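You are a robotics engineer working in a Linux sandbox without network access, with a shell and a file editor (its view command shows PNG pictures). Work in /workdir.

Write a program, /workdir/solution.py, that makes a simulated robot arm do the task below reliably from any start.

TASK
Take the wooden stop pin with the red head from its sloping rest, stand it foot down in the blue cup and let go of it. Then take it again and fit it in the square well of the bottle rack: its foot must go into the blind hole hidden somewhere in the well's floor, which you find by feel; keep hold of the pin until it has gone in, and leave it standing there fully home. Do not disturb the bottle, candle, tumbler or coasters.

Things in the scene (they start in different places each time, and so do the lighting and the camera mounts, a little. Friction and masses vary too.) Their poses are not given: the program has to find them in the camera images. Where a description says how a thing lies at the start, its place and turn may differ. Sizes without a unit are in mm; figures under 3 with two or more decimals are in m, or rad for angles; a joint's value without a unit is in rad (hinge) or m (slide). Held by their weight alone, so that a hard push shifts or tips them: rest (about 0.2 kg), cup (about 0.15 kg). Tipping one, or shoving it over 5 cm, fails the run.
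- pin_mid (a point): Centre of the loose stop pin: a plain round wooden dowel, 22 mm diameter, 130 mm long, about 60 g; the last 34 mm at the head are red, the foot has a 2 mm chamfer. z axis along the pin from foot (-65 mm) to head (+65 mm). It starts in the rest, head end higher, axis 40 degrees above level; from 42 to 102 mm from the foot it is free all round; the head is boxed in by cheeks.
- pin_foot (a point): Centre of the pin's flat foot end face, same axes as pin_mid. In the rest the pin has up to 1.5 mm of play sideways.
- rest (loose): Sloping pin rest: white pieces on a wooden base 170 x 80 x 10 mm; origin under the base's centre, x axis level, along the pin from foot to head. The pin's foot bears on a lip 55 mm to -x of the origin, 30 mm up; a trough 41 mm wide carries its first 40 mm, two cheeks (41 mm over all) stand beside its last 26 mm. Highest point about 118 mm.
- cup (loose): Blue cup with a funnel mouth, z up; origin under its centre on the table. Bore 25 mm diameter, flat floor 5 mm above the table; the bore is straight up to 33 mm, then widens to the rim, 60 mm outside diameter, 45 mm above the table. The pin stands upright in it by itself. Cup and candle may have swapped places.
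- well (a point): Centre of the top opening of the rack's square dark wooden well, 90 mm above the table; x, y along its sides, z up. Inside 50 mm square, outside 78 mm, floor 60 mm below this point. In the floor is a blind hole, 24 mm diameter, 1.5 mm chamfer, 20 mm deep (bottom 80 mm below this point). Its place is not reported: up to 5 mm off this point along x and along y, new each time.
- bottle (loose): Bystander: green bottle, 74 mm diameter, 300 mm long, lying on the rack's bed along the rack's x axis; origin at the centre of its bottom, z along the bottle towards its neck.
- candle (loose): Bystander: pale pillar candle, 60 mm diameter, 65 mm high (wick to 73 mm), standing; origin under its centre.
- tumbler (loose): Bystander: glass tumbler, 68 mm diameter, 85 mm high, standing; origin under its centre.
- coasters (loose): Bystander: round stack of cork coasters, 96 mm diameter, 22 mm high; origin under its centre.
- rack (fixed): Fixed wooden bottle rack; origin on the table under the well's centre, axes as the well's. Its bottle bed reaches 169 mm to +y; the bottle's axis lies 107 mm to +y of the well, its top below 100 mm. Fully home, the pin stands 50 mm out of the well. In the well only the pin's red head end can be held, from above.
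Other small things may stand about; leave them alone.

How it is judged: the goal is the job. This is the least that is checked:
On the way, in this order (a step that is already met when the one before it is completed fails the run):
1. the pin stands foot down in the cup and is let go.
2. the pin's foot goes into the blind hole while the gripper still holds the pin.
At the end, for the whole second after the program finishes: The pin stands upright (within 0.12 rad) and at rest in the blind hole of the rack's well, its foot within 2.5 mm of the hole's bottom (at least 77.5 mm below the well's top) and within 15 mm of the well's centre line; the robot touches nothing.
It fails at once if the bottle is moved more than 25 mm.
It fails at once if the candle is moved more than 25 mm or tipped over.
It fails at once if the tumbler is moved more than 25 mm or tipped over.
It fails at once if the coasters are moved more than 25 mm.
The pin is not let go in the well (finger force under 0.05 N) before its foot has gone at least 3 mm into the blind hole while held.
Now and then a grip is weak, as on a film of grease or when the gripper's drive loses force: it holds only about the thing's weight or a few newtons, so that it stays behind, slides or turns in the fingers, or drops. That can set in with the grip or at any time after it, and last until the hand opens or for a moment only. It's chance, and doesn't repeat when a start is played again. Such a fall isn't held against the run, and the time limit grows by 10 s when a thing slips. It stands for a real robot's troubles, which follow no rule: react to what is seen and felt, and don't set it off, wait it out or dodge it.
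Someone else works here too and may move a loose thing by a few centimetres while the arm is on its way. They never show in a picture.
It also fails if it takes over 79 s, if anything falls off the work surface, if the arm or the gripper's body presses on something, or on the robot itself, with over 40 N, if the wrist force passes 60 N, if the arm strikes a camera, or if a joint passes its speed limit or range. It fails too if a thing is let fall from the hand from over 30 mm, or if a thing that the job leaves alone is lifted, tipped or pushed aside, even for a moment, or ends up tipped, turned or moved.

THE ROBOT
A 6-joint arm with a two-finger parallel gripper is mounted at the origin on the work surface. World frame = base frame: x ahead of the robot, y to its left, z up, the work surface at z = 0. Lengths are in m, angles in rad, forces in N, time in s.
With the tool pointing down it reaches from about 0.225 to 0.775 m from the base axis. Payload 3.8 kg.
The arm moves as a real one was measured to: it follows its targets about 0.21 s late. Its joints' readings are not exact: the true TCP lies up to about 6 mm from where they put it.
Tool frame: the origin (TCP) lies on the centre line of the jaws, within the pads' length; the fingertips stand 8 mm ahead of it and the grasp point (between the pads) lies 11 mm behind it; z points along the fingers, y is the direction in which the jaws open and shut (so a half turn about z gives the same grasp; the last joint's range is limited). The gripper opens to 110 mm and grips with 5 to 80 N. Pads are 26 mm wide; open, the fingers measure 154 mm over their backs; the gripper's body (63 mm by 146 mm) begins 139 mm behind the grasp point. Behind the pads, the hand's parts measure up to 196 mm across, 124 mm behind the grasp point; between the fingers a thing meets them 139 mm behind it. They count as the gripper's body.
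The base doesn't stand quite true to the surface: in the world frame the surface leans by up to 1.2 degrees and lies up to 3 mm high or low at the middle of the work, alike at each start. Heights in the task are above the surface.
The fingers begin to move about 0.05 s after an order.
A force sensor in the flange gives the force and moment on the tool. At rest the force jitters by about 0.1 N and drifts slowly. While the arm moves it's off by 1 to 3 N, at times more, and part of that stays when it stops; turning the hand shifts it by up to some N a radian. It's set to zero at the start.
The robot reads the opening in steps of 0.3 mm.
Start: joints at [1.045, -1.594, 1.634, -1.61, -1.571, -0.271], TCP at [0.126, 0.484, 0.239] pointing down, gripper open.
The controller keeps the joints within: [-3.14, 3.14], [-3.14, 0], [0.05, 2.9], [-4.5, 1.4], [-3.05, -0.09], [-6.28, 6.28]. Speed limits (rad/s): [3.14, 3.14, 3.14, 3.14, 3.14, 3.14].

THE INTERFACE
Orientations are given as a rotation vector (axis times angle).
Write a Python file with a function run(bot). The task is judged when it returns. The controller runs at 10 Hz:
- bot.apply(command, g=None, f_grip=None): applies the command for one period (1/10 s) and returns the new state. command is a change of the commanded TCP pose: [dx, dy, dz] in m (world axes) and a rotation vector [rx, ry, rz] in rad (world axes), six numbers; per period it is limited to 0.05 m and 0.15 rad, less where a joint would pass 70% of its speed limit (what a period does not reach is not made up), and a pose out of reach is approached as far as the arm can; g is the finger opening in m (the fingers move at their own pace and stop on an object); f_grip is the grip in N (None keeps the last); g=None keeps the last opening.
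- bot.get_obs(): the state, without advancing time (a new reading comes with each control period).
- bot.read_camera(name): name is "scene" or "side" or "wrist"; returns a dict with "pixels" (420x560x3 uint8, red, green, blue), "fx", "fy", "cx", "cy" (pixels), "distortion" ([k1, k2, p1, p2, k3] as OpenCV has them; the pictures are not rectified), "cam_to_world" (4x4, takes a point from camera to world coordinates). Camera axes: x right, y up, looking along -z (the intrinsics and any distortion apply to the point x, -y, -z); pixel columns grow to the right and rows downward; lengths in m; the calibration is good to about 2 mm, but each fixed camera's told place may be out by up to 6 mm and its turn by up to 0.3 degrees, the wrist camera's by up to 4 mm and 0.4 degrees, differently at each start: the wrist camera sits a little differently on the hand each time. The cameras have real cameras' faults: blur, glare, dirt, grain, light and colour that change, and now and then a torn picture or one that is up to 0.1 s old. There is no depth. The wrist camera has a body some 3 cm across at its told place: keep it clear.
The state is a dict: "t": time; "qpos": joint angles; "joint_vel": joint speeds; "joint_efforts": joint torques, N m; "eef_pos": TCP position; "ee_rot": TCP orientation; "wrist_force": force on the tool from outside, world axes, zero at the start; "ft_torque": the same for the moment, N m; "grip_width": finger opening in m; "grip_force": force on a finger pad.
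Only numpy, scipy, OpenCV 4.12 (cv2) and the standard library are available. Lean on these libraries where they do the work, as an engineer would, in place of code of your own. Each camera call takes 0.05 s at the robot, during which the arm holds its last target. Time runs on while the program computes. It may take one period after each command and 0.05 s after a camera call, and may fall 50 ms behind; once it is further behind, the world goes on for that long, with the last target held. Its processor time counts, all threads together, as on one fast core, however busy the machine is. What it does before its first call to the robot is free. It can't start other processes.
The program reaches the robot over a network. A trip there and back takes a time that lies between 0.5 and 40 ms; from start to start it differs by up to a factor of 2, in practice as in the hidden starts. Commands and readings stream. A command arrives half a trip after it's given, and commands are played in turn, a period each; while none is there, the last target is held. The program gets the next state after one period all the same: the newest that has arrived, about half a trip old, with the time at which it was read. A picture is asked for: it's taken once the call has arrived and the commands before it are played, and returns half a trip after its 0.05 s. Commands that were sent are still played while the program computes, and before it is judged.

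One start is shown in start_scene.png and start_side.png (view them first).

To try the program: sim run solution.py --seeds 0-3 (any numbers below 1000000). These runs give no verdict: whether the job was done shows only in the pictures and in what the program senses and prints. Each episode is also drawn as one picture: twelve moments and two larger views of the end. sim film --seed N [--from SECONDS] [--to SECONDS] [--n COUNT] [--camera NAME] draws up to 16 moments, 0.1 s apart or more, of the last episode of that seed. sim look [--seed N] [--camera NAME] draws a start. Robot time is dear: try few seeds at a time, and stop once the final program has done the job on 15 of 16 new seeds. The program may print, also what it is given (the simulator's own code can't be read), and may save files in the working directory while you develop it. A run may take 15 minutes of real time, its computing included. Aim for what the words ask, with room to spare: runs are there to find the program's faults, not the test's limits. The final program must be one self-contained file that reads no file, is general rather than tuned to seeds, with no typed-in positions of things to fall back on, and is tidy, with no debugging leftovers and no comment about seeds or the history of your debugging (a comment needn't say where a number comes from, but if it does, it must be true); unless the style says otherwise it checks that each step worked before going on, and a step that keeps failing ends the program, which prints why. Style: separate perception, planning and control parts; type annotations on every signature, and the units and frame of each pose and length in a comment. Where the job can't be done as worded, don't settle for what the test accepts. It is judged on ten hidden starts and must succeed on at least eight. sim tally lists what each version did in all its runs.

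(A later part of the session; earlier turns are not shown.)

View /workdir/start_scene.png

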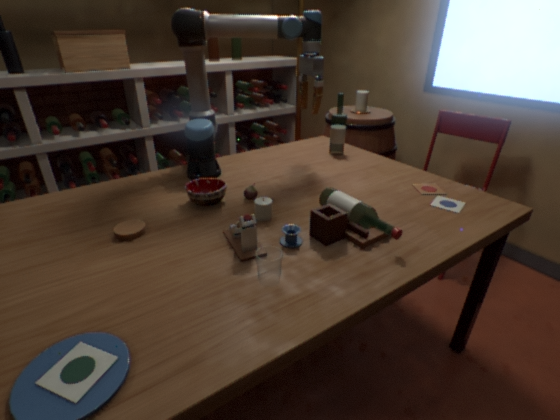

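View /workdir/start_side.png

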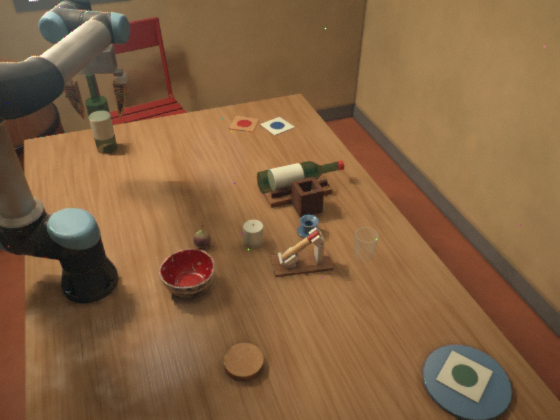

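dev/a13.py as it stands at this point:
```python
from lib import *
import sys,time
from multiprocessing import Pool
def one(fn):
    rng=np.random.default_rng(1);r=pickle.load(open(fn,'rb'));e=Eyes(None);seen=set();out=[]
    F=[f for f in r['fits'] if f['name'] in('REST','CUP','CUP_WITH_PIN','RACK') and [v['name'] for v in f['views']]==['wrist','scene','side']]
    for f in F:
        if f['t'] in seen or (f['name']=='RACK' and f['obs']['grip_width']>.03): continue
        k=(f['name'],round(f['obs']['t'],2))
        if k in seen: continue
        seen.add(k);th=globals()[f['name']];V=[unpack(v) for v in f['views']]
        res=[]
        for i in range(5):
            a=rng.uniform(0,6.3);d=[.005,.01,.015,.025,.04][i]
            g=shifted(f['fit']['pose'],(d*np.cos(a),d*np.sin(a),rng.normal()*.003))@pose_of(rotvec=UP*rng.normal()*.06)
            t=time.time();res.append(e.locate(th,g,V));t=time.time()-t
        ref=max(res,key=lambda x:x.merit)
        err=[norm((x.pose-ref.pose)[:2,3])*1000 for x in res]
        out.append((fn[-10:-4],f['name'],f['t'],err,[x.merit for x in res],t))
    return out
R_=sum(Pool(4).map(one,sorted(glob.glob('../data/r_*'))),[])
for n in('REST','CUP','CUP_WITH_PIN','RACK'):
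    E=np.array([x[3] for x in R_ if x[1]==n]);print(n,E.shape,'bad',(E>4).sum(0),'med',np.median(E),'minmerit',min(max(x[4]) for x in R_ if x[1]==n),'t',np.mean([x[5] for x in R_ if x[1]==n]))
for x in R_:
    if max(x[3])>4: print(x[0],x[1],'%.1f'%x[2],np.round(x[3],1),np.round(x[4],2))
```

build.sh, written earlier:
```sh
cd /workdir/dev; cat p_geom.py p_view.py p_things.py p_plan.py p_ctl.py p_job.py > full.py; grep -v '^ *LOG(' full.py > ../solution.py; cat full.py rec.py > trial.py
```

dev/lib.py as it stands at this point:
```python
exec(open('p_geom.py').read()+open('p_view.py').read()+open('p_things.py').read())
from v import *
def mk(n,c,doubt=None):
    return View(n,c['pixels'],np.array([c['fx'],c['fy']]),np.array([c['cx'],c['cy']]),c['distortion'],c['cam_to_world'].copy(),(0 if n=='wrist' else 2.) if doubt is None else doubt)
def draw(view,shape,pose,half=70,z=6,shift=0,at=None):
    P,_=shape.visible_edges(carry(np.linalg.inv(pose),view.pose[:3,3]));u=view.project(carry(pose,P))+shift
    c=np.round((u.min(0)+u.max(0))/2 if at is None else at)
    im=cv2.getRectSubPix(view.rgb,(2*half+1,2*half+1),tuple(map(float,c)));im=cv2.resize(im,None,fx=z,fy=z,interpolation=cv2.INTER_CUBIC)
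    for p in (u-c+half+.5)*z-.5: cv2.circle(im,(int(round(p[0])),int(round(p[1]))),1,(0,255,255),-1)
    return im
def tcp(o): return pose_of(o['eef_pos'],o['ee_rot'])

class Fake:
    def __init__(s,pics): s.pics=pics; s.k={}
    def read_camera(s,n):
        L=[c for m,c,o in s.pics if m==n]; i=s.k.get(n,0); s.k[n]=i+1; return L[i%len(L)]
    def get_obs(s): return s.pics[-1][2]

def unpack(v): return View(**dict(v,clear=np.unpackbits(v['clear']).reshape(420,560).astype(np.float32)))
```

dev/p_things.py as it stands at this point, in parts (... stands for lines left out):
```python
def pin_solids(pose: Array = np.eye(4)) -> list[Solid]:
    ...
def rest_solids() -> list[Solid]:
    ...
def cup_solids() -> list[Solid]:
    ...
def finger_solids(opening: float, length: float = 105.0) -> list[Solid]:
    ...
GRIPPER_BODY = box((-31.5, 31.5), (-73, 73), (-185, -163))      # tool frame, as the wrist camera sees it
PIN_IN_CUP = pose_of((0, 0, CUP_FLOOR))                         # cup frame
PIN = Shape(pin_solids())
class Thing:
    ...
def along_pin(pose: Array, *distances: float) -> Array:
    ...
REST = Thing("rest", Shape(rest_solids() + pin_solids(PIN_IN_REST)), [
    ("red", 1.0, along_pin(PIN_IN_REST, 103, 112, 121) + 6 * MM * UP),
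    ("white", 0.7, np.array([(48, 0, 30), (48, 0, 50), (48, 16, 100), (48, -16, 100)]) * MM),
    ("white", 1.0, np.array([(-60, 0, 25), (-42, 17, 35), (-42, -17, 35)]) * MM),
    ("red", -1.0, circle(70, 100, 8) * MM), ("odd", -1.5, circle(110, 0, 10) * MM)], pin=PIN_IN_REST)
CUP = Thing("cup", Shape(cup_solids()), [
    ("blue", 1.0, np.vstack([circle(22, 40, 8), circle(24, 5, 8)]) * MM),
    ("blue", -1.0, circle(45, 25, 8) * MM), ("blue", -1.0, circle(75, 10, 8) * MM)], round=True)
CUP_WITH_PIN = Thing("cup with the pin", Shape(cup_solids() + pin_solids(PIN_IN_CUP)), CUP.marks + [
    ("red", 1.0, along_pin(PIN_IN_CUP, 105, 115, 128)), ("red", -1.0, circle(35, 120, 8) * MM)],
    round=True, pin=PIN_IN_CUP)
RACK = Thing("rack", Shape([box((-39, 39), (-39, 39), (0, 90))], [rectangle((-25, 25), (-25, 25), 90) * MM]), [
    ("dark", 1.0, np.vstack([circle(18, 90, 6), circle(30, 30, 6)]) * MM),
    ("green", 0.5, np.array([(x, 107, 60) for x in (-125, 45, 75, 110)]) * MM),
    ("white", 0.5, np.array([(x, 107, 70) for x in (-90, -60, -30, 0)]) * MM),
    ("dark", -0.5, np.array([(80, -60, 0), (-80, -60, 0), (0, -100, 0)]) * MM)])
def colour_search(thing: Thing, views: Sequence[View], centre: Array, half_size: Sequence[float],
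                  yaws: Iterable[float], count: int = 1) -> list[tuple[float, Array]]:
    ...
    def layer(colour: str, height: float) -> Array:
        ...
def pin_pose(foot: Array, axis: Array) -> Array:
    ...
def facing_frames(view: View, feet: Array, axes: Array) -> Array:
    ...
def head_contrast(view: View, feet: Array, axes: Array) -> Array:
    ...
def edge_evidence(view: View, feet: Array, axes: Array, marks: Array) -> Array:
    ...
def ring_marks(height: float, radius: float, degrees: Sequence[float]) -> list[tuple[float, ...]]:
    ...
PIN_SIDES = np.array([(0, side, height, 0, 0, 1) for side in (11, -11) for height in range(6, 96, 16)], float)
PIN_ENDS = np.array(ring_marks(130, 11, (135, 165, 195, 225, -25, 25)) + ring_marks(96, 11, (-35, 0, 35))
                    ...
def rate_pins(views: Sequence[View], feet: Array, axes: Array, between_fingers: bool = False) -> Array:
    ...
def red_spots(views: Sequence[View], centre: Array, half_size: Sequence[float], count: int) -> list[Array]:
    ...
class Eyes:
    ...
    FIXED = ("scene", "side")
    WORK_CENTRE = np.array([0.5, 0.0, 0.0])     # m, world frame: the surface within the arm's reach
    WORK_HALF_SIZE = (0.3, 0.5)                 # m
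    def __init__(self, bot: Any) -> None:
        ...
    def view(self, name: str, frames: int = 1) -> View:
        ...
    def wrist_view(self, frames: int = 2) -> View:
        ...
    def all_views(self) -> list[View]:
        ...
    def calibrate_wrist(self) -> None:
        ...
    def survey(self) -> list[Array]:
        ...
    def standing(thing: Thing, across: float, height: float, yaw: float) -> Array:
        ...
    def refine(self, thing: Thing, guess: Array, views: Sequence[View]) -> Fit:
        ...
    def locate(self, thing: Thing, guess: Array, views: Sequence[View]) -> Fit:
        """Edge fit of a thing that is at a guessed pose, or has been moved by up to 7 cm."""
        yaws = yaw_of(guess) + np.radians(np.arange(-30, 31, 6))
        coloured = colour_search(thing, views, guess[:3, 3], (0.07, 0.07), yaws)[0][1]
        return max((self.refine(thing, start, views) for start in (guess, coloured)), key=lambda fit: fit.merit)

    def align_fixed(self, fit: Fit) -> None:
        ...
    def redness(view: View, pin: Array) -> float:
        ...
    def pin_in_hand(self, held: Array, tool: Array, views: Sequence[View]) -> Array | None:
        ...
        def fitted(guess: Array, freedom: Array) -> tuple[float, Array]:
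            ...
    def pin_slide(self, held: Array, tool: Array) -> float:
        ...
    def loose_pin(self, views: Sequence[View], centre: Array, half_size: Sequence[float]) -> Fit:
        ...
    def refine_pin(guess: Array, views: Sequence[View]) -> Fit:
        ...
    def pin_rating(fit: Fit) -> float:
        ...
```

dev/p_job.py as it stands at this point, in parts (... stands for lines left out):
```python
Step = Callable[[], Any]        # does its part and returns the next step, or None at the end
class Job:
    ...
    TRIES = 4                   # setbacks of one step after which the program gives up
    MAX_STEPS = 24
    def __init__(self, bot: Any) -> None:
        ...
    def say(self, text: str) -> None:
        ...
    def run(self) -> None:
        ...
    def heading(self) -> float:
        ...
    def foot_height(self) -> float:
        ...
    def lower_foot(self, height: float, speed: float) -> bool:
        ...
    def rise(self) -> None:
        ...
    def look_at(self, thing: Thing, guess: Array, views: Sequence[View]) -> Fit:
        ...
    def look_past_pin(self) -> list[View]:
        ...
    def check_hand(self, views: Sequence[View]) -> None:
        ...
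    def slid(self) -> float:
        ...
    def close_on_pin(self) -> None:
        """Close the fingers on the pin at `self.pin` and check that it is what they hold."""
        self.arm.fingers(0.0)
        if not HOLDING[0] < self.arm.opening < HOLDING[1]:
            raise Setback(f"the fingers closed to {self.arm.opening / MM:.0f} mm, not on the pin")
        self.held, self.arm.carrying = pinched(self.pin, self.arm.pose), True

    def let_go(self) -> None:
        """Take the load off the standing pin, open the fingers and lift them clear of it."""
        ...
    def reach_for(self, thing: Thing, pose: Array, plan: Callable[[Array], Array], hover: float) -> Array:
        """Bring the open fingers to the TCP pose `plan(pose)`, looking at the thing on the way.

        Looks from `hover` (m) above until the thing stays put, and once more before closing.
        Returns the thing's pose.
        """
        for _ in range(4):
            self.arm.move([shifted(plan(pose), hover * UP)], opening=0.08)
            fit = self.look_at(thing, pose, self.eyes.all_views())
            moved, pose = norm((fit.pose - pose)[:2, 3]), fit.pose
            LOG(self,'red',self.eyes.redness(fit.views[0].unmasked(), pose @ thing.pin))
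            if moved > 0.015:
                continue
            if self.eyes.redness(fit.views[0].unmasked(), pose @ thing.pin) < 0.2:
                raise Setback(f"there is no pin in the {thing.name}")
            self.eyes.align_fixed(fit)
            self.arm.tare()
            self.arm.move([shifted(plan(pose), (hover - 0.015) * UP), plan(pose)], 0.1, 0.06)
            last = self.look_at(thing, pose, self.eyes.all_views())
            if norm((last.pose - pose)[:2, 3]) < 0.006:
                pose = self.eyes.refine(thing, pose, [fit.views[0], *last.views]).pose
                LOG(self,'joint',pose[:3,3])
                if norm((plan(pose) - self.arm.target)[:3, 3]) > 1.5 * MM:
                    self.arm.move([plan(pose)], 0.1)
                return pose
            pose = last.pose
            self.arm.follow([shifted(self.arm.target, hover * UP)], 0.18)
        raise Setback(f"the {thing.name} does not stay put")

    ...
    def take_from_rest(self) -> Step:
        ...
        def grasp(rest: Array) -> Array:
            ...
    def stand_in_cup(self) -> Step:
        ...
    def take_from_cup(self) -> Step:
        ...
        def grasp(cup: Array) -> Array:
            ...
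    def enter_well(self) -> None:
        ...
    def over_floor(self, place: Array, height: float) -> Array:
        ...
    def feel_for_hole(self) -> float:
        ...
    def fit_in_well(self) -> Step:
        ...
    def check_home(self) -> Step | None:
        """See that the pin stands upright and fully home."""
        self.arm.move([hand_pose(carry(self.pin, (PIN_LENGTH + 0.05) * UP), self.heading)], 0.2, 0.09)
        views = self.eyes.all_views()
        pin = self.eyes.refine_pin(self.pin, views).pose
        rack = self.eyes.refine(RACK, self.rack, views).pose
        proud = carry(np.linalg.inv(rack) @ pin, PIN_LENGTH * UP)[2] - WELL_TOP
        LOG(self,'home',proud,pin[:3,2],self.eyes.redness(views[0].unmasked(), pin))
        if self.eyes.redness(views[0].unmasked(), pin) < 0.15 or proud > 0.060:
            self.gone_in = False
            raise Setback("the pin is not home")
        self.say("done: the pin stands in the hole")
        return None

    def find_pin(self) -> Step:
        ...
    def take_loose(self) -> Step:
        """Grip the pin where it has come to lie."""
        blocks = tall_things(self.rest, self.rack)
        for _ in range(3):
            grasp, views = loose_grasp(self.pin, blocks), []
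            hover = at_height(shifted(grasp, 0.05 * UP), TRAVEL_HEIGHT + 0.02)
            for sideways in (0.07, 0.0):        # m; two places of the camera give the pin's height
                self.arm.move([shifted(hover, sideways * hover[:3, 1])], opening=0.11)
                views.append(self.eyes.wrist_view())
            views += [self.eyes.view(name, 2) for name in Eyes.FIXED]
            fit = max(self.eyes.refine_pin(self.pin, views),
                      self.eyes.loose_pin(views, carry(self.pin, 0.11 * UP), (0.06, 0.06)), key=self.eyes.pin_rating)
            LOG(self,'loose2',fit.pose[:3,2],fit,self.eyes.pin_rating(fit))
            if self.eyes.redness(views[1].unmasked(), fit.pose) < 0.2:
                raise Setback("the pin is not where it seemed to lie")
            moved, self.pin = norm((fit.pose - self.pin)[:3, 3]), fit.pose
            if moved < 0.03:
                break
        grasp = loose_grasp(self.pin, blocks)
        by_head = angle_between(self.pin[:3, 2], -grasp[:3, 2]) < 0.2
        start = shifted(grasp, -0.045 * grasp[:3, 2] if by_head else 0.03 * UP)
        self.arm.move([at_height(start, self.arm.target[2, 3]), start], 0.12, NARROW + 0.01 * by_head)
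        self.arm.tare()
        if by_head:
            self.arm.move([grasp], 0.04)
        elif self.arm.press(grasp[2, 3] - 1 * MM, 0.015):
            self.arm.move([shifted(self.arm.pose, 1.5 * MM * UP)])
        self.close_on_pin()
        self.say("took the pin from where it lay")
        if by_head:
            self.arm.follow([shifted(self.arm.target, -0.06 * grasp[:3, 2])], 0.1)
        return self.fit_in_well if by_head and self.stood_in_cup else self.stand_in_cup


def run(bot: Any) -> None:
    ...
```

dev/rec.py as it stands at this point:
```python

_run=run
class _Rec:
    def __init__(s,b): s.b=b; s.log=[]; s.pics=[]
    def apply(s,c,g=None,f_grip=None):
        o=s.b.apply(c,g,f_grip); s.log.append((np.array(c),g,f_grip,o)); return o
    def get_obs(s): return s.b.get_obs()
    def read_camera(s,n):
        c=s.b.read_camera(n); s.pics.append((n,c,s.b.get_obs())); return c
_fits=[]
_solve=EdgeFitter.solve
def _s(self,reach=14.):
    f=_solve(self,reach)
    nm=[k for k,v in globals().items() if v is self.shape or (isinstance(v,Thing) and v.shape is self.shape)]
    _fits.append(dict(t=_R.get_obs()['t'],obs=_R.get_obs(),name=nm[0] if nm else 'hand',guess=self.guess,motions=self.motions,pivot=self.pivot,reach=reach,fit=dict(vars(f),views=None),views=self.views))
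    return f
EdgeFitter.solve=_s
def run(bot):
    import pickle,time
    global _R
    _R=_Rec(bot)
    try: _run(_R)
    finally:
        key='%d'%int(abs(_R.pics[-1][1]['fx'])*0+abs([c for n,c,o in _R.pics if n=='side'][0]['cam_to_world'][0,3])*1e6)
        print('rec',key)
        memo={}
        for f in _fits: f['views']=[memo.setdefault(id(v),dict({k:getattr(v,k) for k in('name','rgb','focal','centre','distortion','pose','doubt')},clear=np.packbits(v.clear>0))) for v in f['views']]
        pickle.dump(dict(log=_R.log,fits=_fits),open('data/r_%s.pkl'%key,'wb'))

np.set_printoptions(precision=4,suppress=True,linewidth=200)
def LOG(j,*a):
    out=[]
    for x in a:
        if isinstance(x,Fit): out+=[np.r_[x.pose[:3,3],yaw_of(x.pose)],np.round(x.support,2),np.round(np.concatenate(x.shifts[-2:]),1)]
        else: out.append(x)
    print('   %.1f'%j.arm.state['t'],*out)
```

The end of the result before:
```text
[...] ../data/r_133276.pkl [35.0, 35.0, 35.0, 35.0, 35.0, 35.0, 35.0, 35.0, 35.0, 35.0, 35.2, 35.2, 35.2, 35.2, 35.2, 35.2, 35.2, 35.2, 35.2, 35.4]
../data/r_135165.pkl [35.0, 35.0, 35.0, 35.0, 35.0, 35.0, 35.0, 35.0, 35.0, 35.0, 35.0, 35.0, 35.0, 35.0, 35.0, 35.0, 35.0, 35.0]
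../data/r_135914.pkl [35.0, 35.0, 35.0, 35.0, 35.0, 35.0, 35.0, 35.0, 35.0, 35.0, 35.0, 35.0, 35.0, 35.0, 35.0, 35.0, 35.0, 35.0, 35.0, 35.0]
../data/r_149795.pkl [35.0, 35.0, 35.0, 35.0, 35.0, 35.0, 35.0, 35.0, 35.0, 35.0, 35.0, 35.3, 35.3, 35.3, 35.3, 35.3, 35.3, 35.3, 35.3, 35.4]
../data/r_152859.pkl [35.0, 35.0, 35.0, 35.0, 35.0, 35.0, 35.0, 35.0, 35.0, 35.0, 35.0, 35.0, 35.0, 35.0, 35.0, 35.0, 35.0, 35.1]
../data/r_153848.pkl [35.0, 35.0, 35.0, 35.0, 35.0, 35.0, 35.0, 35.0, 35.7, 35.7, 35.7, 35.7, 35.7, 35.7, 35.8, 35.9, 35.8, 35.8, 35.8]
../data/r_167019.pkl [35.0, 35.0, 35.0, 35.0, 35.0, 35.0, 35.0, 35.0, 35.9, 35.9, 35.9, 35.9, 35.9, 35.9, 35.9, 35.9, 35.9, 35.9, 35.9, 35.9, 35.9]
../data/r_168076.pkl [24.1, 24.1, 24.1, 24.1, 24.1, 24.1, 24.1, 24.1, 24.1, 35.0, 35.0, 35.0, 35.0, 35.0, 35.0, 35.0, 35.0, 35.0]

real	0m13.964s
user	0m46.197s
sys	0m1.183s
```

```bash
cd /workdir/dev; export OPENBLAS_NUM_THREADS=1; python3 - <<'EOF'
s=open('p_things.py').read()
s=s.replace('''        return max((self.refine(thing, start, views) for start in (guess, coloured)), key=lambda fit: fit.merit)
''','''        close_up = EdgeFitter(thing.shape, coloured, self.standing(thing, 7 * MM, 2 * MM, 0.1), views[:1]).solve(22).pose
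        return max((self.refine(thing, start, views) for start in (guess, coloured, close_up)), key=lambda fit: fit.merit)
''').replace('''or has been moved by up to 7 cm."""''','''or has been moved by up to 7 cm (wrist view first)."""''')
open('p_things.py','w').write(s)

s=open('p_job.py').read()
s=s.replace('''            if self.eyes.redness(fit.views[0].unmasked(), pose @ thing.pin) < 0.2:
''','''            if max(self.eyes.redness(view, pose @ thing.pin) for view in fit.views) < 0.1:
''').replace("LOG(self,'red',self.eyes.redness(fit.views[0].unmasked(), pose @ thing.pin))","LOG(self,'red',np.round([self.eyes.redness(v, pose @ thing.pin) for v in fit.views],2))")
s=s.replace('''        self.arm.fingers(0.0)
        if not HOLDING''','''        self.arm.fingers(0.0)
        LOG(self,'closed',self.arm.opening,self.arm.state["grip_force"])
        if HOLDING[0] < self.arm.opening and self.arm.state["grip_force"] < 0.8 * GRIP:
            self.say(f"the grip is only {self.arm.state['grip_force']:.0f} N; gripping again")
            self.arm.fingers(0.034)
            self.arm.fingers(0.0)
        if not HOLDING''')
a=s.index('        pin = self.eyes.refine_pin(self.pin, views).pose');b=s.index('        self.say("done: the pin')
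s=s[:a]+'''        rack = self.eyes.refine(RACK, self.rack, views).pose
        fit = max((self.eyes.refine_pin(pin_pose(np.r_[self.pin[:2, 3], rack[2, 3] + WELL_FLOOR - depth], UP), views)
                   for depth in (HOLE_DEPTH, 0.0)), key=self.eyes.pin_rating)
        proud = carry(fit.pose, PIN_LENGTH * UP)[2] - rack[2, 3] - WELL_TOP         # m; 0.05 when home
        LOG(self,'home',proud,fit.pose[:3,2],[round(self.eyes.redness(v, fit.pose),2) for v in views])
        if max(self.eyes.redness(view, fit.pose) for view in views) < 0.1 or proud > 0.062:
            self.gone_in = False
            raise Setback("the pin is not home")
'''+s[b:]
s=s.replace("self.eyes.redness(views[1].unmasked(), fit.pose) < 0.2","max(self.eyes.redness(view, fit.pose) for view in views[:2]) < 0.15")
open('p_job.py','w').write(s)

s=open('rec.py').read()
s=s.replace('''        o=s.b.apply(c,g,f_grip);''','''        if INJECT and s.pics:
            key=int(abs([c_ for n,c_,o in s.pics if n=='side'][0]['cam_to_world'][0,3])*1e6)
            o=s.b.get_obs(); hold=o['grip_force']>10
            if hold and not s.was: s.grips+=1; s.t0=o['t']
            s.was=hold
            if key in INJECT and s.fired is None and s.grips==INJECT[key][0] and o['t']-s.t0>INJECT[key][1]:
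                s.fired=o['t']; print('   INJECTED drop at %.1f'%o['t'],o['eef_pos'])
            if s.fired is not None and o['t']<s.fired+.35: g=.028
            elif s.fired is not None and not s.shut: s.shut=True; g=0. if g is None else g
        o=s.b.apply(c,g,f_grip);''').replace("s.log=[];","s.was=False; s.grips=0; s.fired=None; s.shut=False; s.log=[];")
s="INJECT={}\n"+s
open('rec.py','w').write(s)
EOF
sh build.sh; python3 a13.py; mkdir -p ../data/keep; cp ../data/r_* ../data/keep/
(cat trial.py; echo "INJECT={152859:(1,.6),135165:(1,1.9),153848:(2,1.9),135914:(2,6.3)}") > inj.py; cd ..; sim run dev/inj.py --seeds 1,5,6,7 | cut -c1-210
```

```text
REST (18, 5) bad [0 0 0 0 0] med 0.04452779967131905 minmerit 0.44128910730922355 t 0.3500242100821601
CUP (21, 5) bad [1 0 1 1 1] med 0.4260552184474977 minmerit 0.6129536844668223 t 0.12833396593729654
CUP_WITH_PIN (17, 5) bad [0 0 0 0 0] med 0.09252772282962314 minmerit 0.6196546828155916 t 0.1922439126407399
RACK (8, 5) bad [0 0 0 0 0] med 0.05501611417693903 minmerit 0.5019421686068682 t 0.1843024492263794
135165 CUP 11.7 [12.3  0.  12.4 12.  11.8] [0.62 0.63 0.63 0.61 0.59]
seed 1: ran (45.63 s, 1.93 s of it while the program computed)
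  peaks (forces smoothed over 0.04 s; joint_speed as a share of its limit): {'wrist_N': 13.91, 'joint_speed': 0.51}
  printed:
       4.2 rest [ 0.5573 -0.3059  0.0033 -0.0683] [0.46 0.53 0.62] [-2.9  0.7  1.9  2.4]
       4.2 red [ 1.   0.1 -0. ]
       6.2 rest [ 0.5573 -0.3059  0.0031 -0.067 ] [0.4  0.55 0.6 ] [-0.3 -0.   0.2 -0.2]
       6.2 joint [ 0.5573 -0.3059  0.0033]
       7.1 closed 0.018975 34.99917730980087
      7.1 s  took the pin from the rest
       INJECTED drop at 7.7 [ 0.5578 -0.3062  0.1319]
      8.3 s  stand_in_cup: the pin slipped out of the fingers
       9.7 loose [ 0.6279 -0.0013  0.7783] [ 0.5166 -0.3076  0.0235  0.0881] [0.7  0.47 0.63] [ 1.3 -0.9  0.7  0.7] 4.82039013504982
       9.7 loose [ 0.6611 -0.012   0.7502] [ 0.5129 -0.3065  0.0257  0.0903] [0.67 0.47 0.57] [ 1.  -1.   0.5  0.5] 4.777817994356155
       11.6 rest [ 0.5564 -0.306   0.0037 -0.0658] [0.48 0.53 0.64] [ 0.   0.1  0.  -0.2]
       11.6 red [ 1.    0.09 -0.01]
       13.6 rest [ 0.5566 -0.3064  0.0037 -0.0642] [0.4  0.56 0.59] [-0.1 -0.  -0.3  0.1]
       13.6 joint [ 0.5565 -0.3062  0.0035]
       14.4 closed 0.018975 34.998834985890426
     14.4 s  took the pin from the rest
       17.1 held [0.055  0.     0.0355] [-0.766  -0.     -0.6428] (array([0.0562, 0.    , 0.0362]), array([-0.7652, -0.    , -0.6438])) [ 4.95  4.94 -0.    0.    0.98]
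       17.1 cup [ 0.5695 -0.0251 -0.0011  0.    ] [0.62 0.78 0.87] [ 1.  -0.5 -0.1 -0.3]
       19.6 held [0.0562 0.     0.0362] [-0.7652 -0.     -0.6438] (array([0.0572, 0.    , 0.0366]), array([-0.771 , -0.    , -0.6369])) [5.39 5.4  0.   0.   0.91]
       19.6 cup [ 0.5682 -0.0267 -0.0009  0.    ] [0.6  0.65 0.84] [ 0.6  0.3  0.2 -0.4]
       19.6 joint [ 0.5679 -0.0261  0.0006]
       24.8 cupfloor 0.0012605883047937328 [0.0003 0.0001] [-0.2537  0.387   9.2829]
       24.8 slide 0.0
       27.8 cup with the pin [ 0.5662 -0.0254  0.001   0.    ] [0.59 0.74 0.77] [ 0.4  0.7  0.3 -0.2]
       27.8 red [0.32 0.48 0.89]
       29.4 cup with the pin [ 0.5662 -0.0255  0.0009  0.    ] [0.58 0.76 0.76] [ 0.   0.   0.2 -0.1]
       29.4 joint [ 0.5661 -0.0255  0.0009]
     29.4 s  the pin stands in the cup
       30.1 closed 0.01863 34.991800223942846
       32.8 held [0.0001 0.     0.1042] [-0.0002 -0.     -1.    ] (array([0.0027, 0.    , 0.1047]), array([-0.0142, -0.    , -0.9999])) [4.41 4.39 0.   0.   0.76]
       32.8 rack [ 0.6307  0.2441 -0.0041  0.3298] [0.55 0.61 0.81] [ 0.9 -0.1  0.  -0.4]
       34.5 joint [ 0.6301  0.2438 -0.0042]
       38.7 probe [0. 0. 0.] True -0.3 [-0.7412 -0.3744  8.4411] [ 0.4181 -0.1985 29.7044]
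       38.7 slide -0.001
       40.7 probe [-3.  -3.5  0. ] False -11.07 [ 0.0572  0.36   -0.2551] [-3.0707 -2.7631 18.6349]
       40.7 slide 0.0
       42.1 slide 0.0005
     42.1 s  the pin went 19 mm into the hole
       43.9 home 0.061420241827572025 [-0.0155  0.0147  0.9998] [0.93, 0.34, 0.7]
     43.9 s  done: the pin stands in the hole
    rec 152859
seed 5: ran (31.82 s, 0.78 s of it while the program computed)
  peaks (forces smoothed over 0.04 s; joint_speed as a share of its limit): {'wrist_N': 13.7, 'joint_speed': 0.68}
  printed:
       3.6 rest [ 0.5152 -0.1519  0.0028  0.2259] [0.46 0.69 0.64] [-2.5  0.2 -0.1 -0.5]
       3.6 red [1.   0.17 0.01]
       5.5 rest [ 0.5162 -0.1518  0.003   0.228 ] [0.41 0.68 0.66] [-0.2 -0.3 -0.2  0.5]
       5.5 joint [ 0.5159 -0.1518  0.003 ]
       6.2 closed 0.018975 34.997675929334946
      6.2 s  took the pin from the rest
       INJECTED drop at 8.0 [ 0.5002 -0.1165  0.1989]
      8.6 s  stand_in_cup: the pin slipped out of the fingers
       10.7 loose [ 0.1485 -0.9839  0.0993] [ 0.4738 -0.0042  0.0168 -1.4933] [0.56 0.51 0.71] [ 1.5 -1.4  0.4  1. ] 4.612671732902527
       10.7 loose [ 0.1499 -0.9827  0.1087] [ 0.4739 -0.0046  0.0162 -1.4899] [0.55 0.52 0.69] [ 0.9 -1.5  0.4  1.1] 4.6667643785476685
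       15.2 loose2 [ 0.1456 -0.9849  0.094 ] [ 0.4744 -0.0025  0.009  -1.5006] [0.43 0.35 0.5  0.73] [ 1.3 -1.6  0.5 -0.3] 6.693409293889999
       20.8 closed 0.01863 35.550067336407665
     20.8 s  took the pin from where it lay
     26.1 s  stand_in_cup: the arm did not reach its target
     28.3 s  stand_in_cup: the arm did not reach its target
     30.5 s  stand_in_cup: the arm did not reach its target
     30.5 s  giving up: stand_in_cup failed 4 times, last because the arm did not reach its target
    rec 135165
seed 6: stopped at 79.00 s: out of time (79.0 s, 3.59 s of it while the program computed)
  peaks (forces smoothed over 0.04 s; joint_speed as a share of its limit): {'wrist_N': 20.2, 'joint_speed': 0.57}
  printed:
       4.0 rest [ 0.6158 -0.2297  0.0029  0.2941] [0.38 0.58 0.71] [-1.9  0.2  2.7 -1.7]
       4.0 red [0.29 0.27 0.2 ]
       6.0 rest [ 0.6161 -0.2298  0.0038  0.294 ] [0.33 0.62 0.66] [ 0.1 -0.2  0.3 -0. ]
       6.0 joint [ 0.616  -0.2297  0.0038]
       6.8 closed 0.018975 34.99930112971924
      6.8 s  took the pin from the rest
       9.4 held [0.055  0.     0.0344] [-0.766  -0.     -0.6428] (array([0.0555, 0.    , 0.0354]), array([-0.7638, -0.    , -0.6455])) [ 5.36  5.35 -0.    0.    0.99]
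       9.4 cup [ 0.5729 -0.0809 -0.0003  0.    ] [0.6  0.76 0.8 ] [ 0.4 -0.5 -0.1  0.3]
       11.9 held [0.0555 0.     0.0354] [-0.7638 -0.     -0.6455] (array([0.0566, 0.    , 0.036 ]), array([-0.7692, -0.    , -0.639 ])) [ 5.73  5.73 -0.    0.03  1.  ]
       11.9 cup [ 0.5722 -0.0818  0.      0.    ] [0.72 0.67 0.83] [-0.   0.1  0.4 -0.2]
       11.9 joint [ 0.5719 -0.0817  0.0012]
       16.9 cupfloor 0.0023525690066754645 [0.0002 0.0001] [-0.6862 -0.3994  9.8808]
       16.9 slide 0.0005
       19.9 cup with the pin [ 0.5701 -0.0813  0.0016  0.    ] [0.57 0.68 0.76] [ 0.4  0.5  0.4 -0.3]
       19.9 red [0.29 0.14 0.93]
       21.6 cup with the pin [ 0.5701 -0.0817  0.0009  0.    ] [0.51 0.72 0.8 ] [-0.  -0.4  0.3  0. ]
       21.6 joint [ 0.57   -0.0816  0.001 ]
     21.6 s  the pin stands in the cup
       22.4 closed 0.01863 35.18781546918035
       INJECTED drop at 24.2 [0.4879 0.061  0.2437]
     24.8 s  fit_in_well: the pin slipped out of the fingers
       26.2 loose [0.3213 0.476  0.8187] [ 0.2887 -0.1118  0.0047  0.9602] [0.62 0.57 0.63] [-0.3 -0.3 -0.3  0.4] 3.5202269554138184
       26.2 loose [0.3414 0.5978 0.7253] [ 0.2772 -0.1172  0.0078  0.9612] [0.68 0.54 0.68] [-0.7  0.4 -0.  -0.1] 3.382278263568878
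       26.2 loose [0.4669 0.4569 0.7571] [ 0.2679 -0.1121  0.0111  0.9638] [0.57 0.58 0.63] [-0.1  1.9 -1.4 -0.2] 3.4230611324310303
       26.2 loose [0.6563 0.1724 0.7346] [ 0.2432 -0.0734  0.0153  0.1761] [0.79 0.6  0.66] [ 0.2  0.6 -0.2  1.1] 3.313289701938629
       26.2 loose [0.441  0.4867 0.7541] [ 0.2733 -0.1137  0.0145  0.9631] [0.82 0.57 0.65] [ 0.6  0.1 -2.4  0.1] 4.301732063293457
       26.2 loose [0.444  0.4831 0.7546] [ 0.2723 -0.1128  0.0123  0.9632] [0.85 0.56 0.67] [-0.2 -0.7 -2.3  0.3] 4.37729412317276
       31.6 loose2 [-0.0801  0.5791  0.8113] [ 0.3178 -0.1244  0.0169  1.5661] [0.52 0.32 0.41 0.53] [-0.3 -0.7  0.1  1.2] 5.059909760951996
       34.8 loose2 [-0.1078  0.7167  0.6889] [ 0.3121 -0.138   0.001   1.7457] [0.49 0.42 0.44 0.4 ] [ 0.3  1.8 -0.7 -1.7] 5.9836010336875916
       39.6 closed 0.000345 0.0
     39.6 s  take_loose: the fingers closed to 0 mm, not on the pin
       41.9 loose [0.4271 0.86   0.2794] [0.418  0.0759 0.0181 1.0495] [0.35 0.5  0.66] [-1.1 -0.7  0.2 -0.3] 2.758670926094055
       41.9 loose [0.3967 0.8567 0.3296] [ 0.4218  0.0743 -0.0027  1.2284] [0.59 0.45 0.65] [-0.2 -0.  -1.3  0.2] 3.097458779811859
       41.9 loose [ 0.6343 -0.5933  0.4957] [ 0.6215  0.3027  0.0017 -0.7855] [0.   0.75 0.63] [-0.7  0.6  0.9 -0.1] 2.3516862392425537
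       41.9 loose [ 0.5845 -0.6237  0.5189] [ 0.627   0.3068 -0.0008 -0.786 ] [0.   0.79 0.62] [-0.2  0.4  0.9  0.3] 2.3500912189483643
       47.9 loose2 [ 0.4825 -0.7367  0.4738] [ 0.6322  0.3104  0.0071 -0.9591] [0.3  0.28 0.74 0.57] [1.9 0.1 2.  1.2] 6.223051726818085
       60.3 closed 0.000345 3.6729459022535593
     60.3 s  take_loose: the fingers closed to 0 mm, not on the pin
       63.0 loose [ 0.547  -0.6716  0.4998] [ 0.6168  0.305   0.0045 -0.9599] [0.31 0.84 0.56] [ 1.6 -0.7  1.4  0.6] 4.119585275650024
       63.0 loose [ 0.5465 -0.6627  0.5119] [ 0.615   0.3037  0.     -0.9589] [0.31 0.71 0.5 ] [ 0.8  0.9 -0.1 -0.3] 4.202185750007629
       67.1 loose2 [ 0.5603 -0.6945  0.4514] [ 0.6143  0.308   0.0073 -0.9686] [0.36 0.29 0.81 0.55] [ 1.8 -1.2  1.5  1. ] 6.185590982437134
       72.2 closed 0.000345 4.504432061211655
     72.2 s  take_loose: the fingers closed to 0 mm, not on the pin
       74.9 loose [ 0.4504 -0.7501  0.4842] [ 0.6134  0.3149  0.0055 -1.0475] [0.27 0.68 0.59] [ 1.2 -0.5  1.2  1.1] 3.976916790008545
       74.9 loose [ 0.4831 -0.726   0.4895] [ 0.6094  0.3108  0.006  -0.9597] [0.28 0.71 0.64] [ 1.2 -0.4  1.5  0.9] 3.999315619468689
    rec 153848
seed 7: ran (58.17 s, 2.27 s of it while the program computed)
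  peaks (forces smoothed over 0.04 s; joint_speed as a share of its limit): {'wrist_N': 12.34, 'joint_speed': 0.5}
  printed:
       3.9 rest [ 0.4556 -0.2544  0.0051 -0.4637] [0.44 0.54 0.63] [ 0.  -2.1 -1.   0.2]
       3.9 red [0.98 0.17 0.55]
       5.8 rest [ 0.4559 -0.2544  0.0049 -0.4606] [0.41 0.51 0.6 ] [ 0.  -0.2 -0.2  0.1]
       5.8 joint [ 0.4557 -0.2544  0.005 ]
       6.7 closed 0.018975 35.000025202170946
      6.7 s  took the pin from the rest
       9.3 held [0.055  0.     0.0354] [-0.766  -0.     -0.6428] (array([0.0565, 0.    , 0.0372]), array([-0.762 , -0.    , -0.6476])) [ 5.83  5.8  -0.    0.    1.  ]
       9.3 cup [ 0.5854 -0.0785 -0.0018  0.    ] [0.7  0.76 0.89] [ 0.1 -0.1  1.2 -1.2]
       11.7 held [0.0565 0.     0.0372] [-0.762  -0.     -0.6476] (array([0.0576, 0.    , 0.0384]), array([-0.7661, -0.    , -0.6428])) [ 6.28  6.22 -0.    0.03  1.  ]
       11.7 cup [ 0.5859 -0.0783 -0.0012  0.    ] [0.68 0.73 0.87] [-0.2  0.1  0.   0. ]
       11.7 joint [ 0.5859 -0.0786 -0.0025]
       16.4 cupfloor 0.006594938616740754 [ 0.0004 -0.0004] [-0.4655  0.5162  7.2624]
       16.4 slide 0.0
       19.4 cup with the pin [ 0.5856 -0.0773  0.0007  0.    ] [0.63 0.7  0.82] [-0.2  0.4 -0.3  0.5]
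       19.4 red [0.48 0.99 0.88]
       21.1 cup with the pin [ 0.5861 -0.0775  0.0025  0.    ] [0.61 0.69 0.81] [ 0.   0.4 -0.1  0.6]
       21.1 joint [ 0.586  -0.0775  0.0025]
     21.9 s  the pin stands in the cup
       22.1 closed 0.01863 34.99831442964933
       25.1 held [-0.     0.     0.104] [ 0.  0. -1.] (array([0.0029, 0.    , 0.1052]), array([-0.0035, -0.    , -1.    ])) [4.84 4.85 0.   0.   0.74]
       25.1 rack [ 0.6482  0.2198 -0.004  -0.154 ] [0.51 0.73 0.84] [ 1.1  0.3  0.5 -0.5]
       26.8 joint [ 0.6482  0.2203 -0.0035]
       INJECTED drop at 28.4 [0.65   0.2181 0.1726]
     29.0 s  fit_in_well: the pin slipped out of the fingers
       30.5 loose [ 0.1219 -0.0972  0.9878] [ 0.5977  0.2761  0.0012 -0.6982] [0.72 0.64 0.46] [ 1.8 -2.   0.2  0.5] 4.588699012994766
       30.5 loose [ 0.1298 -0.1111  0.9853] [ 0.5972  0.2767  0.0004 -0.6981] [0.69 0.65 0.48] [ 1.8 -2.3  0.   0.2] 4.601132869720459
       33.8 loose2 [-0.299   0.3523  0.8868] [0.657  0.213  0.031  2.0022] [0.59 0.64 0.6  0.75] [1.4 0.6 0.3 0. ] 9.065847516059875
       36.9 loose2 [-0.2744  0.3338  0.9018] [0.655  0.2141 0.0303 2.1831] [0.57 0.66 0.72 0.75] [ 1.5  0.9  0.  -0.3] 8.043996691703796
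       40.2 closed 0.01863 34.99741404419183
     40.2 s  took the pin from where it lay
       42.7 held [0.    0.    0.104] [-0.0001 -0.     -1.    ] (array([0.0009, 0.    , 0.1062]), array([-0.0012, -0.    , -1.    ])) [ 4.61  4.64 -0.    0.    0.81]
       42.7 rack [ 0.6483  0.2198 -0.0043 -0.1503] [0.52 0.72 0.82] [ 1.1  0.2  0.5 -0.6]
       44.5 joint [ 0.6483  0.2204 -0.0039]
       48.5 probe [0. 0. 0.] True 1.37 [-0.9199  0.6808 10.0773] [ 0.287   0.3005 31.3687]
       48.5 slide -0.002
       49.8 probe [-3.  -3.5  0. ] True 0.29 [-0.2404  0.0875 10.3515] [-2.5476 -3.2433 31.6633]
       49.8 slide -0.002
       51.1 probe [3.  3.5 0. ] True -0.21 [-1.4375 -0.0818  9.7272] [ 3.1401  3.4827 31.4526]
       51.1 slide -0.002
       53.2 probe [-4.   3.5  0. ] False -11.54 [0.8463 0.0588 0.3218] [-3.7313  3.534  20.1242]
       53.2 slide -0.0025
       54.7 slide -0.0025
     54.7 s  the pin went 20 mm into the hole
       56.4 home 0.0520313302077198 [ 0.0472 -0.0628  0.9969] [0.91, 0.89, 0.86]
     56.4 s  done: the pin stands in the hole
    rec 135914
seed 1 drawn, picture: /workdir/pics/film_43_1.png
seed 5 drawn, picture: /workdir/pics/film_43_5.png
seed 6 drawn, picture: /workdir/pics/film_43_6.png
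seed 7 drawn, picture: /workdir/pics/film_43_7.png
4 run
```

```bash
cd /workdir/dev; export OPENBLAS_NUM_THREADS=1; python3 - <<'EOF'
from lib import *
r=pickle.load(open('../data/r_135165.pkl','rb'))
for c,g,fg,o in r['log'][::2]:
    if 20<o['t']<27: print('%.1f'%o['t'],o['eef_pos'],o['qpos'],o['wrist_force'])
EOF
ls -la ../data/r_*; cd ..; sim film --seed 6 --from 24 --to 27 --n 12 --camera side
```

View /workdir/pics/film_43_6.png

View /workdir/pics/film_43_5.png

```text
20.0 [ 0.4869 -0.085   0.0096] [-0.5428 -1.3782  2.0091 -2.0911 -1.4362  0.8737] [-0.4468 -3.9479 12.7854]
20.2 [ 0.4867 -0.085   0.0095] [-0.5431 -1.3789  2.0105 -2.0924 -1.4362  0.8735] [ 0.8317 -4.406  13.7803]
20.4 [ 0.4866 -0.085   0.0102] [-0.5429 -1.38    2.0097 -2.0904 -1.4366  0.8737] [ 1.6538 -4.6981  6.2565]
20.6 [ 0.4867 -0.085   0.0109] [-0.5426 -1.3804  2.0077 -2.0874 -1.4369  0.8741] [ 2.4201 -5.1758  1.4745]
20.8 [ 0.4867 -0.085   0.011 ] [-0.5425 -1.3804  2.0073 -2.0868 -1.4369  0.8742] [ 2.5011 -4.6865  0.7268]
21.0 [ 0.4864 -0.0849  0.0152] [-0.5426 -1.3867  2.0017 -2.0737 -1.4371  0.8742] [ 2.2248 -4.9328 -1.3831]
21.2 [ 0.4868 -0.0852  0.0401] [-0.5426 -1.421   1.9675 -2.0055 -1.4371  0.8742] [ 3.5527 -4.5702 -1.2071]
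21.4 [ 0.4871 -0.0853  0.0743] [-0.5425 -1.4619  1.9157 -1.9132 -1.4371  0.8742] [ 3.4494 -5.636  -1.0773]
21.6 [ 0.4872 -0.0854  0.11  ] [-0.5425 -1.4967  1.855  -1.8178 -1.4371  0.8742] [ 2.1519 -4.2326 -1.3202]
21.8 [ 0.4872 -0.0854  0.146 ] [-0.5425 -1.5234  1.7871 -1.7233 -1.4371  0.8742] [ 4.1901 -4.0275 -0.96  ]
22.0 [ 0.4872 -0.0854  0.1817] [-0.5425 -1.5419  1.7131 -1.6309 -1.4371  0.8742] [ 2.3563 -5.4078  0.2242]
22.2 [ 0.487  -0.0852  0.2044] [-0.5419 -1.5511  1.6642 -1.5743 -1.438   0.8744] [ 3.1325 -4.9346 -0.6538]
22.4 [ 0.4848 -0.0827  0.2093] [-0.5172 -1.5697  1.6717 -1.589  -1.4691  0.8817] [ 3.0493 -5.2518 -0.4407]
22.6 [ 0.4792 -0.0748  0.2097] [-0.4382 -1.6226  1.7348 -1.6776 -1.566   0.9007] [ 2.8183 -5.0459 -0.1096]
22.8 [ 0.4719 -0.0634  0.2101] [-0.3181 -1.6969  1.842  -1.8196 -1.7112  0.9204] [ 2.4514 -3.207  -0.302 ]
23.0 [ 0.4648 -0.0513  0.2112] [-0.1851 -1.7683  1.9714 -1.9896 -1.8722  0.9294] [ 2.5483 -1.9373  0.3506]
23.2 [ 0.4584 -0.0388  0.2128] [-0.0486 -1.8241  2.1151 -2.191  -2.0391  0.9201] [ 1.1924 -0.9463  0.5429]
23.4 [ 0.4528 -0.0255  0.2148] [ 0.0851 -1.8485  2.2682 -2.4447 -2.2063  0.8813] [ 1.8099 -0.7263 -0.7348]
23.6 [ 0.4479 -0.0111  0.2171] [ 0.2078 -1.8126  2.4215 -2.791  -2.3629  0.7936] [-2.2369  0.2877 -1.4841]
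23.8 [0.4426 0.0019 0.2194] [ 0.2988 -1.6979  2.5407 -3.2081 -2.4777  0.6592] [-0.9016  1.4167 -2.9714]
24.0 [0.4361 0.0095 0.2213] [ 0.3491 -1.5689  2.6042 -3.5526 -2.537   0.5359] [-2.1835  0.1614 -2.0308]
24.2 [0.4326 0.0114 0.2223] [ 0.3639 -1.5205  2.6219 -3.6728 -2.5537  0.4914] [-1.6201  0.94   -2.451 ]
24.4 [0.4318 0.0116 0.2227] [ 0.3665 -1.5122  2.6249 -3.6944 -2.5567  0.4833] [-1.1266  1.1957 -2.0837]
24.6 [0.4317 0.0117 0.2228] [ 0.3669 -1.5109  2.6253 -3.6978 -2.5571  0.4821] [-1.1051  0.744  -2.3407]
24.8 [0.4317 0.0117 0.2228] [ 0.367  -1.5107  2.6254 -3.6982 -2.5572  0.4819] [-1.0568  1.0559 -2.3963]
25.0 [0.4317 0.0117 0.2228] [ 0.367  -1.5107  2.6254 -3.6984 -2.5572  0.4819] [-1.313   0.9954 -2.4466]
25.2 [0.4317 0.0117 0.2228] [ 0.3669 -1.5107  2.6254 -3.6984 -2.5572  0.4818] [-1.0398  0.9543 -2.4782]
25.4 [0.4317 0.0117 0.2228] [ 0.367  -1.5107  2.6254 -3.6984 -2.5572  0.4818] [-1.0293  0.8863 -2.6484]
25.6 [0.4317 0.0117 0.2228] [ 0.367  -1.5106  2.6254 -3.6984 -2.5572  0.4818] [-1.3436  0.8395 -2.3103]
25.8 [0.4317 0.0117 0.2227] [ 0.3669 -1.5106  2.6254 -3.6983 -2.5572  0.4818] [-1.1003  0.7191 -2.1611]
26.0 [0.4317 0.0117 0.2228] [ 0.3669 -1.5107  2.6254 -3.6984 -2.5571  0.4818] [-1.3902  0.7646 -2.3627]
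26.2 [0.4317 0.0117 0.2228] [ 0.367  -1.5106  2.6254 -3.6984 -2.5571  0.4818] [-1.0658  0.7355 -2.2815]
26.4 [0.4317 0.0117 0.2228] [ 0.367  -1.5106  2.6254 -3.6984 -2.5572  0.4818] [-1.029   1.0411 -2.2979]
26.6 [0.4317 0.0117 0.2228] [ 0.3669 -1.5107  2.6254 -3.6983 -2.5571  0.4818] [-1.1908  0.8735 -2.2534]
26.8 [0.4317 0.0117 0.2228] [ 0.367  -1.5107  2.6254 -3.6984 -2.5572  0.4818] [-1.1817  0.6934 -2.0983]
-rw-r--r-- 1 agent agent 23405689 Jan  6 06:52 ../data/r_133276.pkl
-rw-r--r-- 1 agent agent 14174287 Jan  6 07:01 ../data/r_135165.pkl
-rw-r--r-- 1 agent agent 34566030 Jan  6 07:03 ../data/r_135914.pkl
-rw-r--r-- 1 agent agent 25705893 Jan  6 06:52 ../data/r_149795.pkl
-rw-r--r-- 1 agent agent 29990651 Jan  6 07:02 ../data/r_152859.pkl
-rw-r--r-- 1 agent agent 58819952 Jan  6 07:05 ../data/r_153848.pkl
-rw-r--r-- 1 agent agent 21117317 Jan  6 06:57 ../data/r_167019.pkl
-rw-r--r-- 1 agent agent 25533633 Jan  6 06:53 ../data/r_168076.pkl
picture: /workdir/pics/part_0_6.png
```

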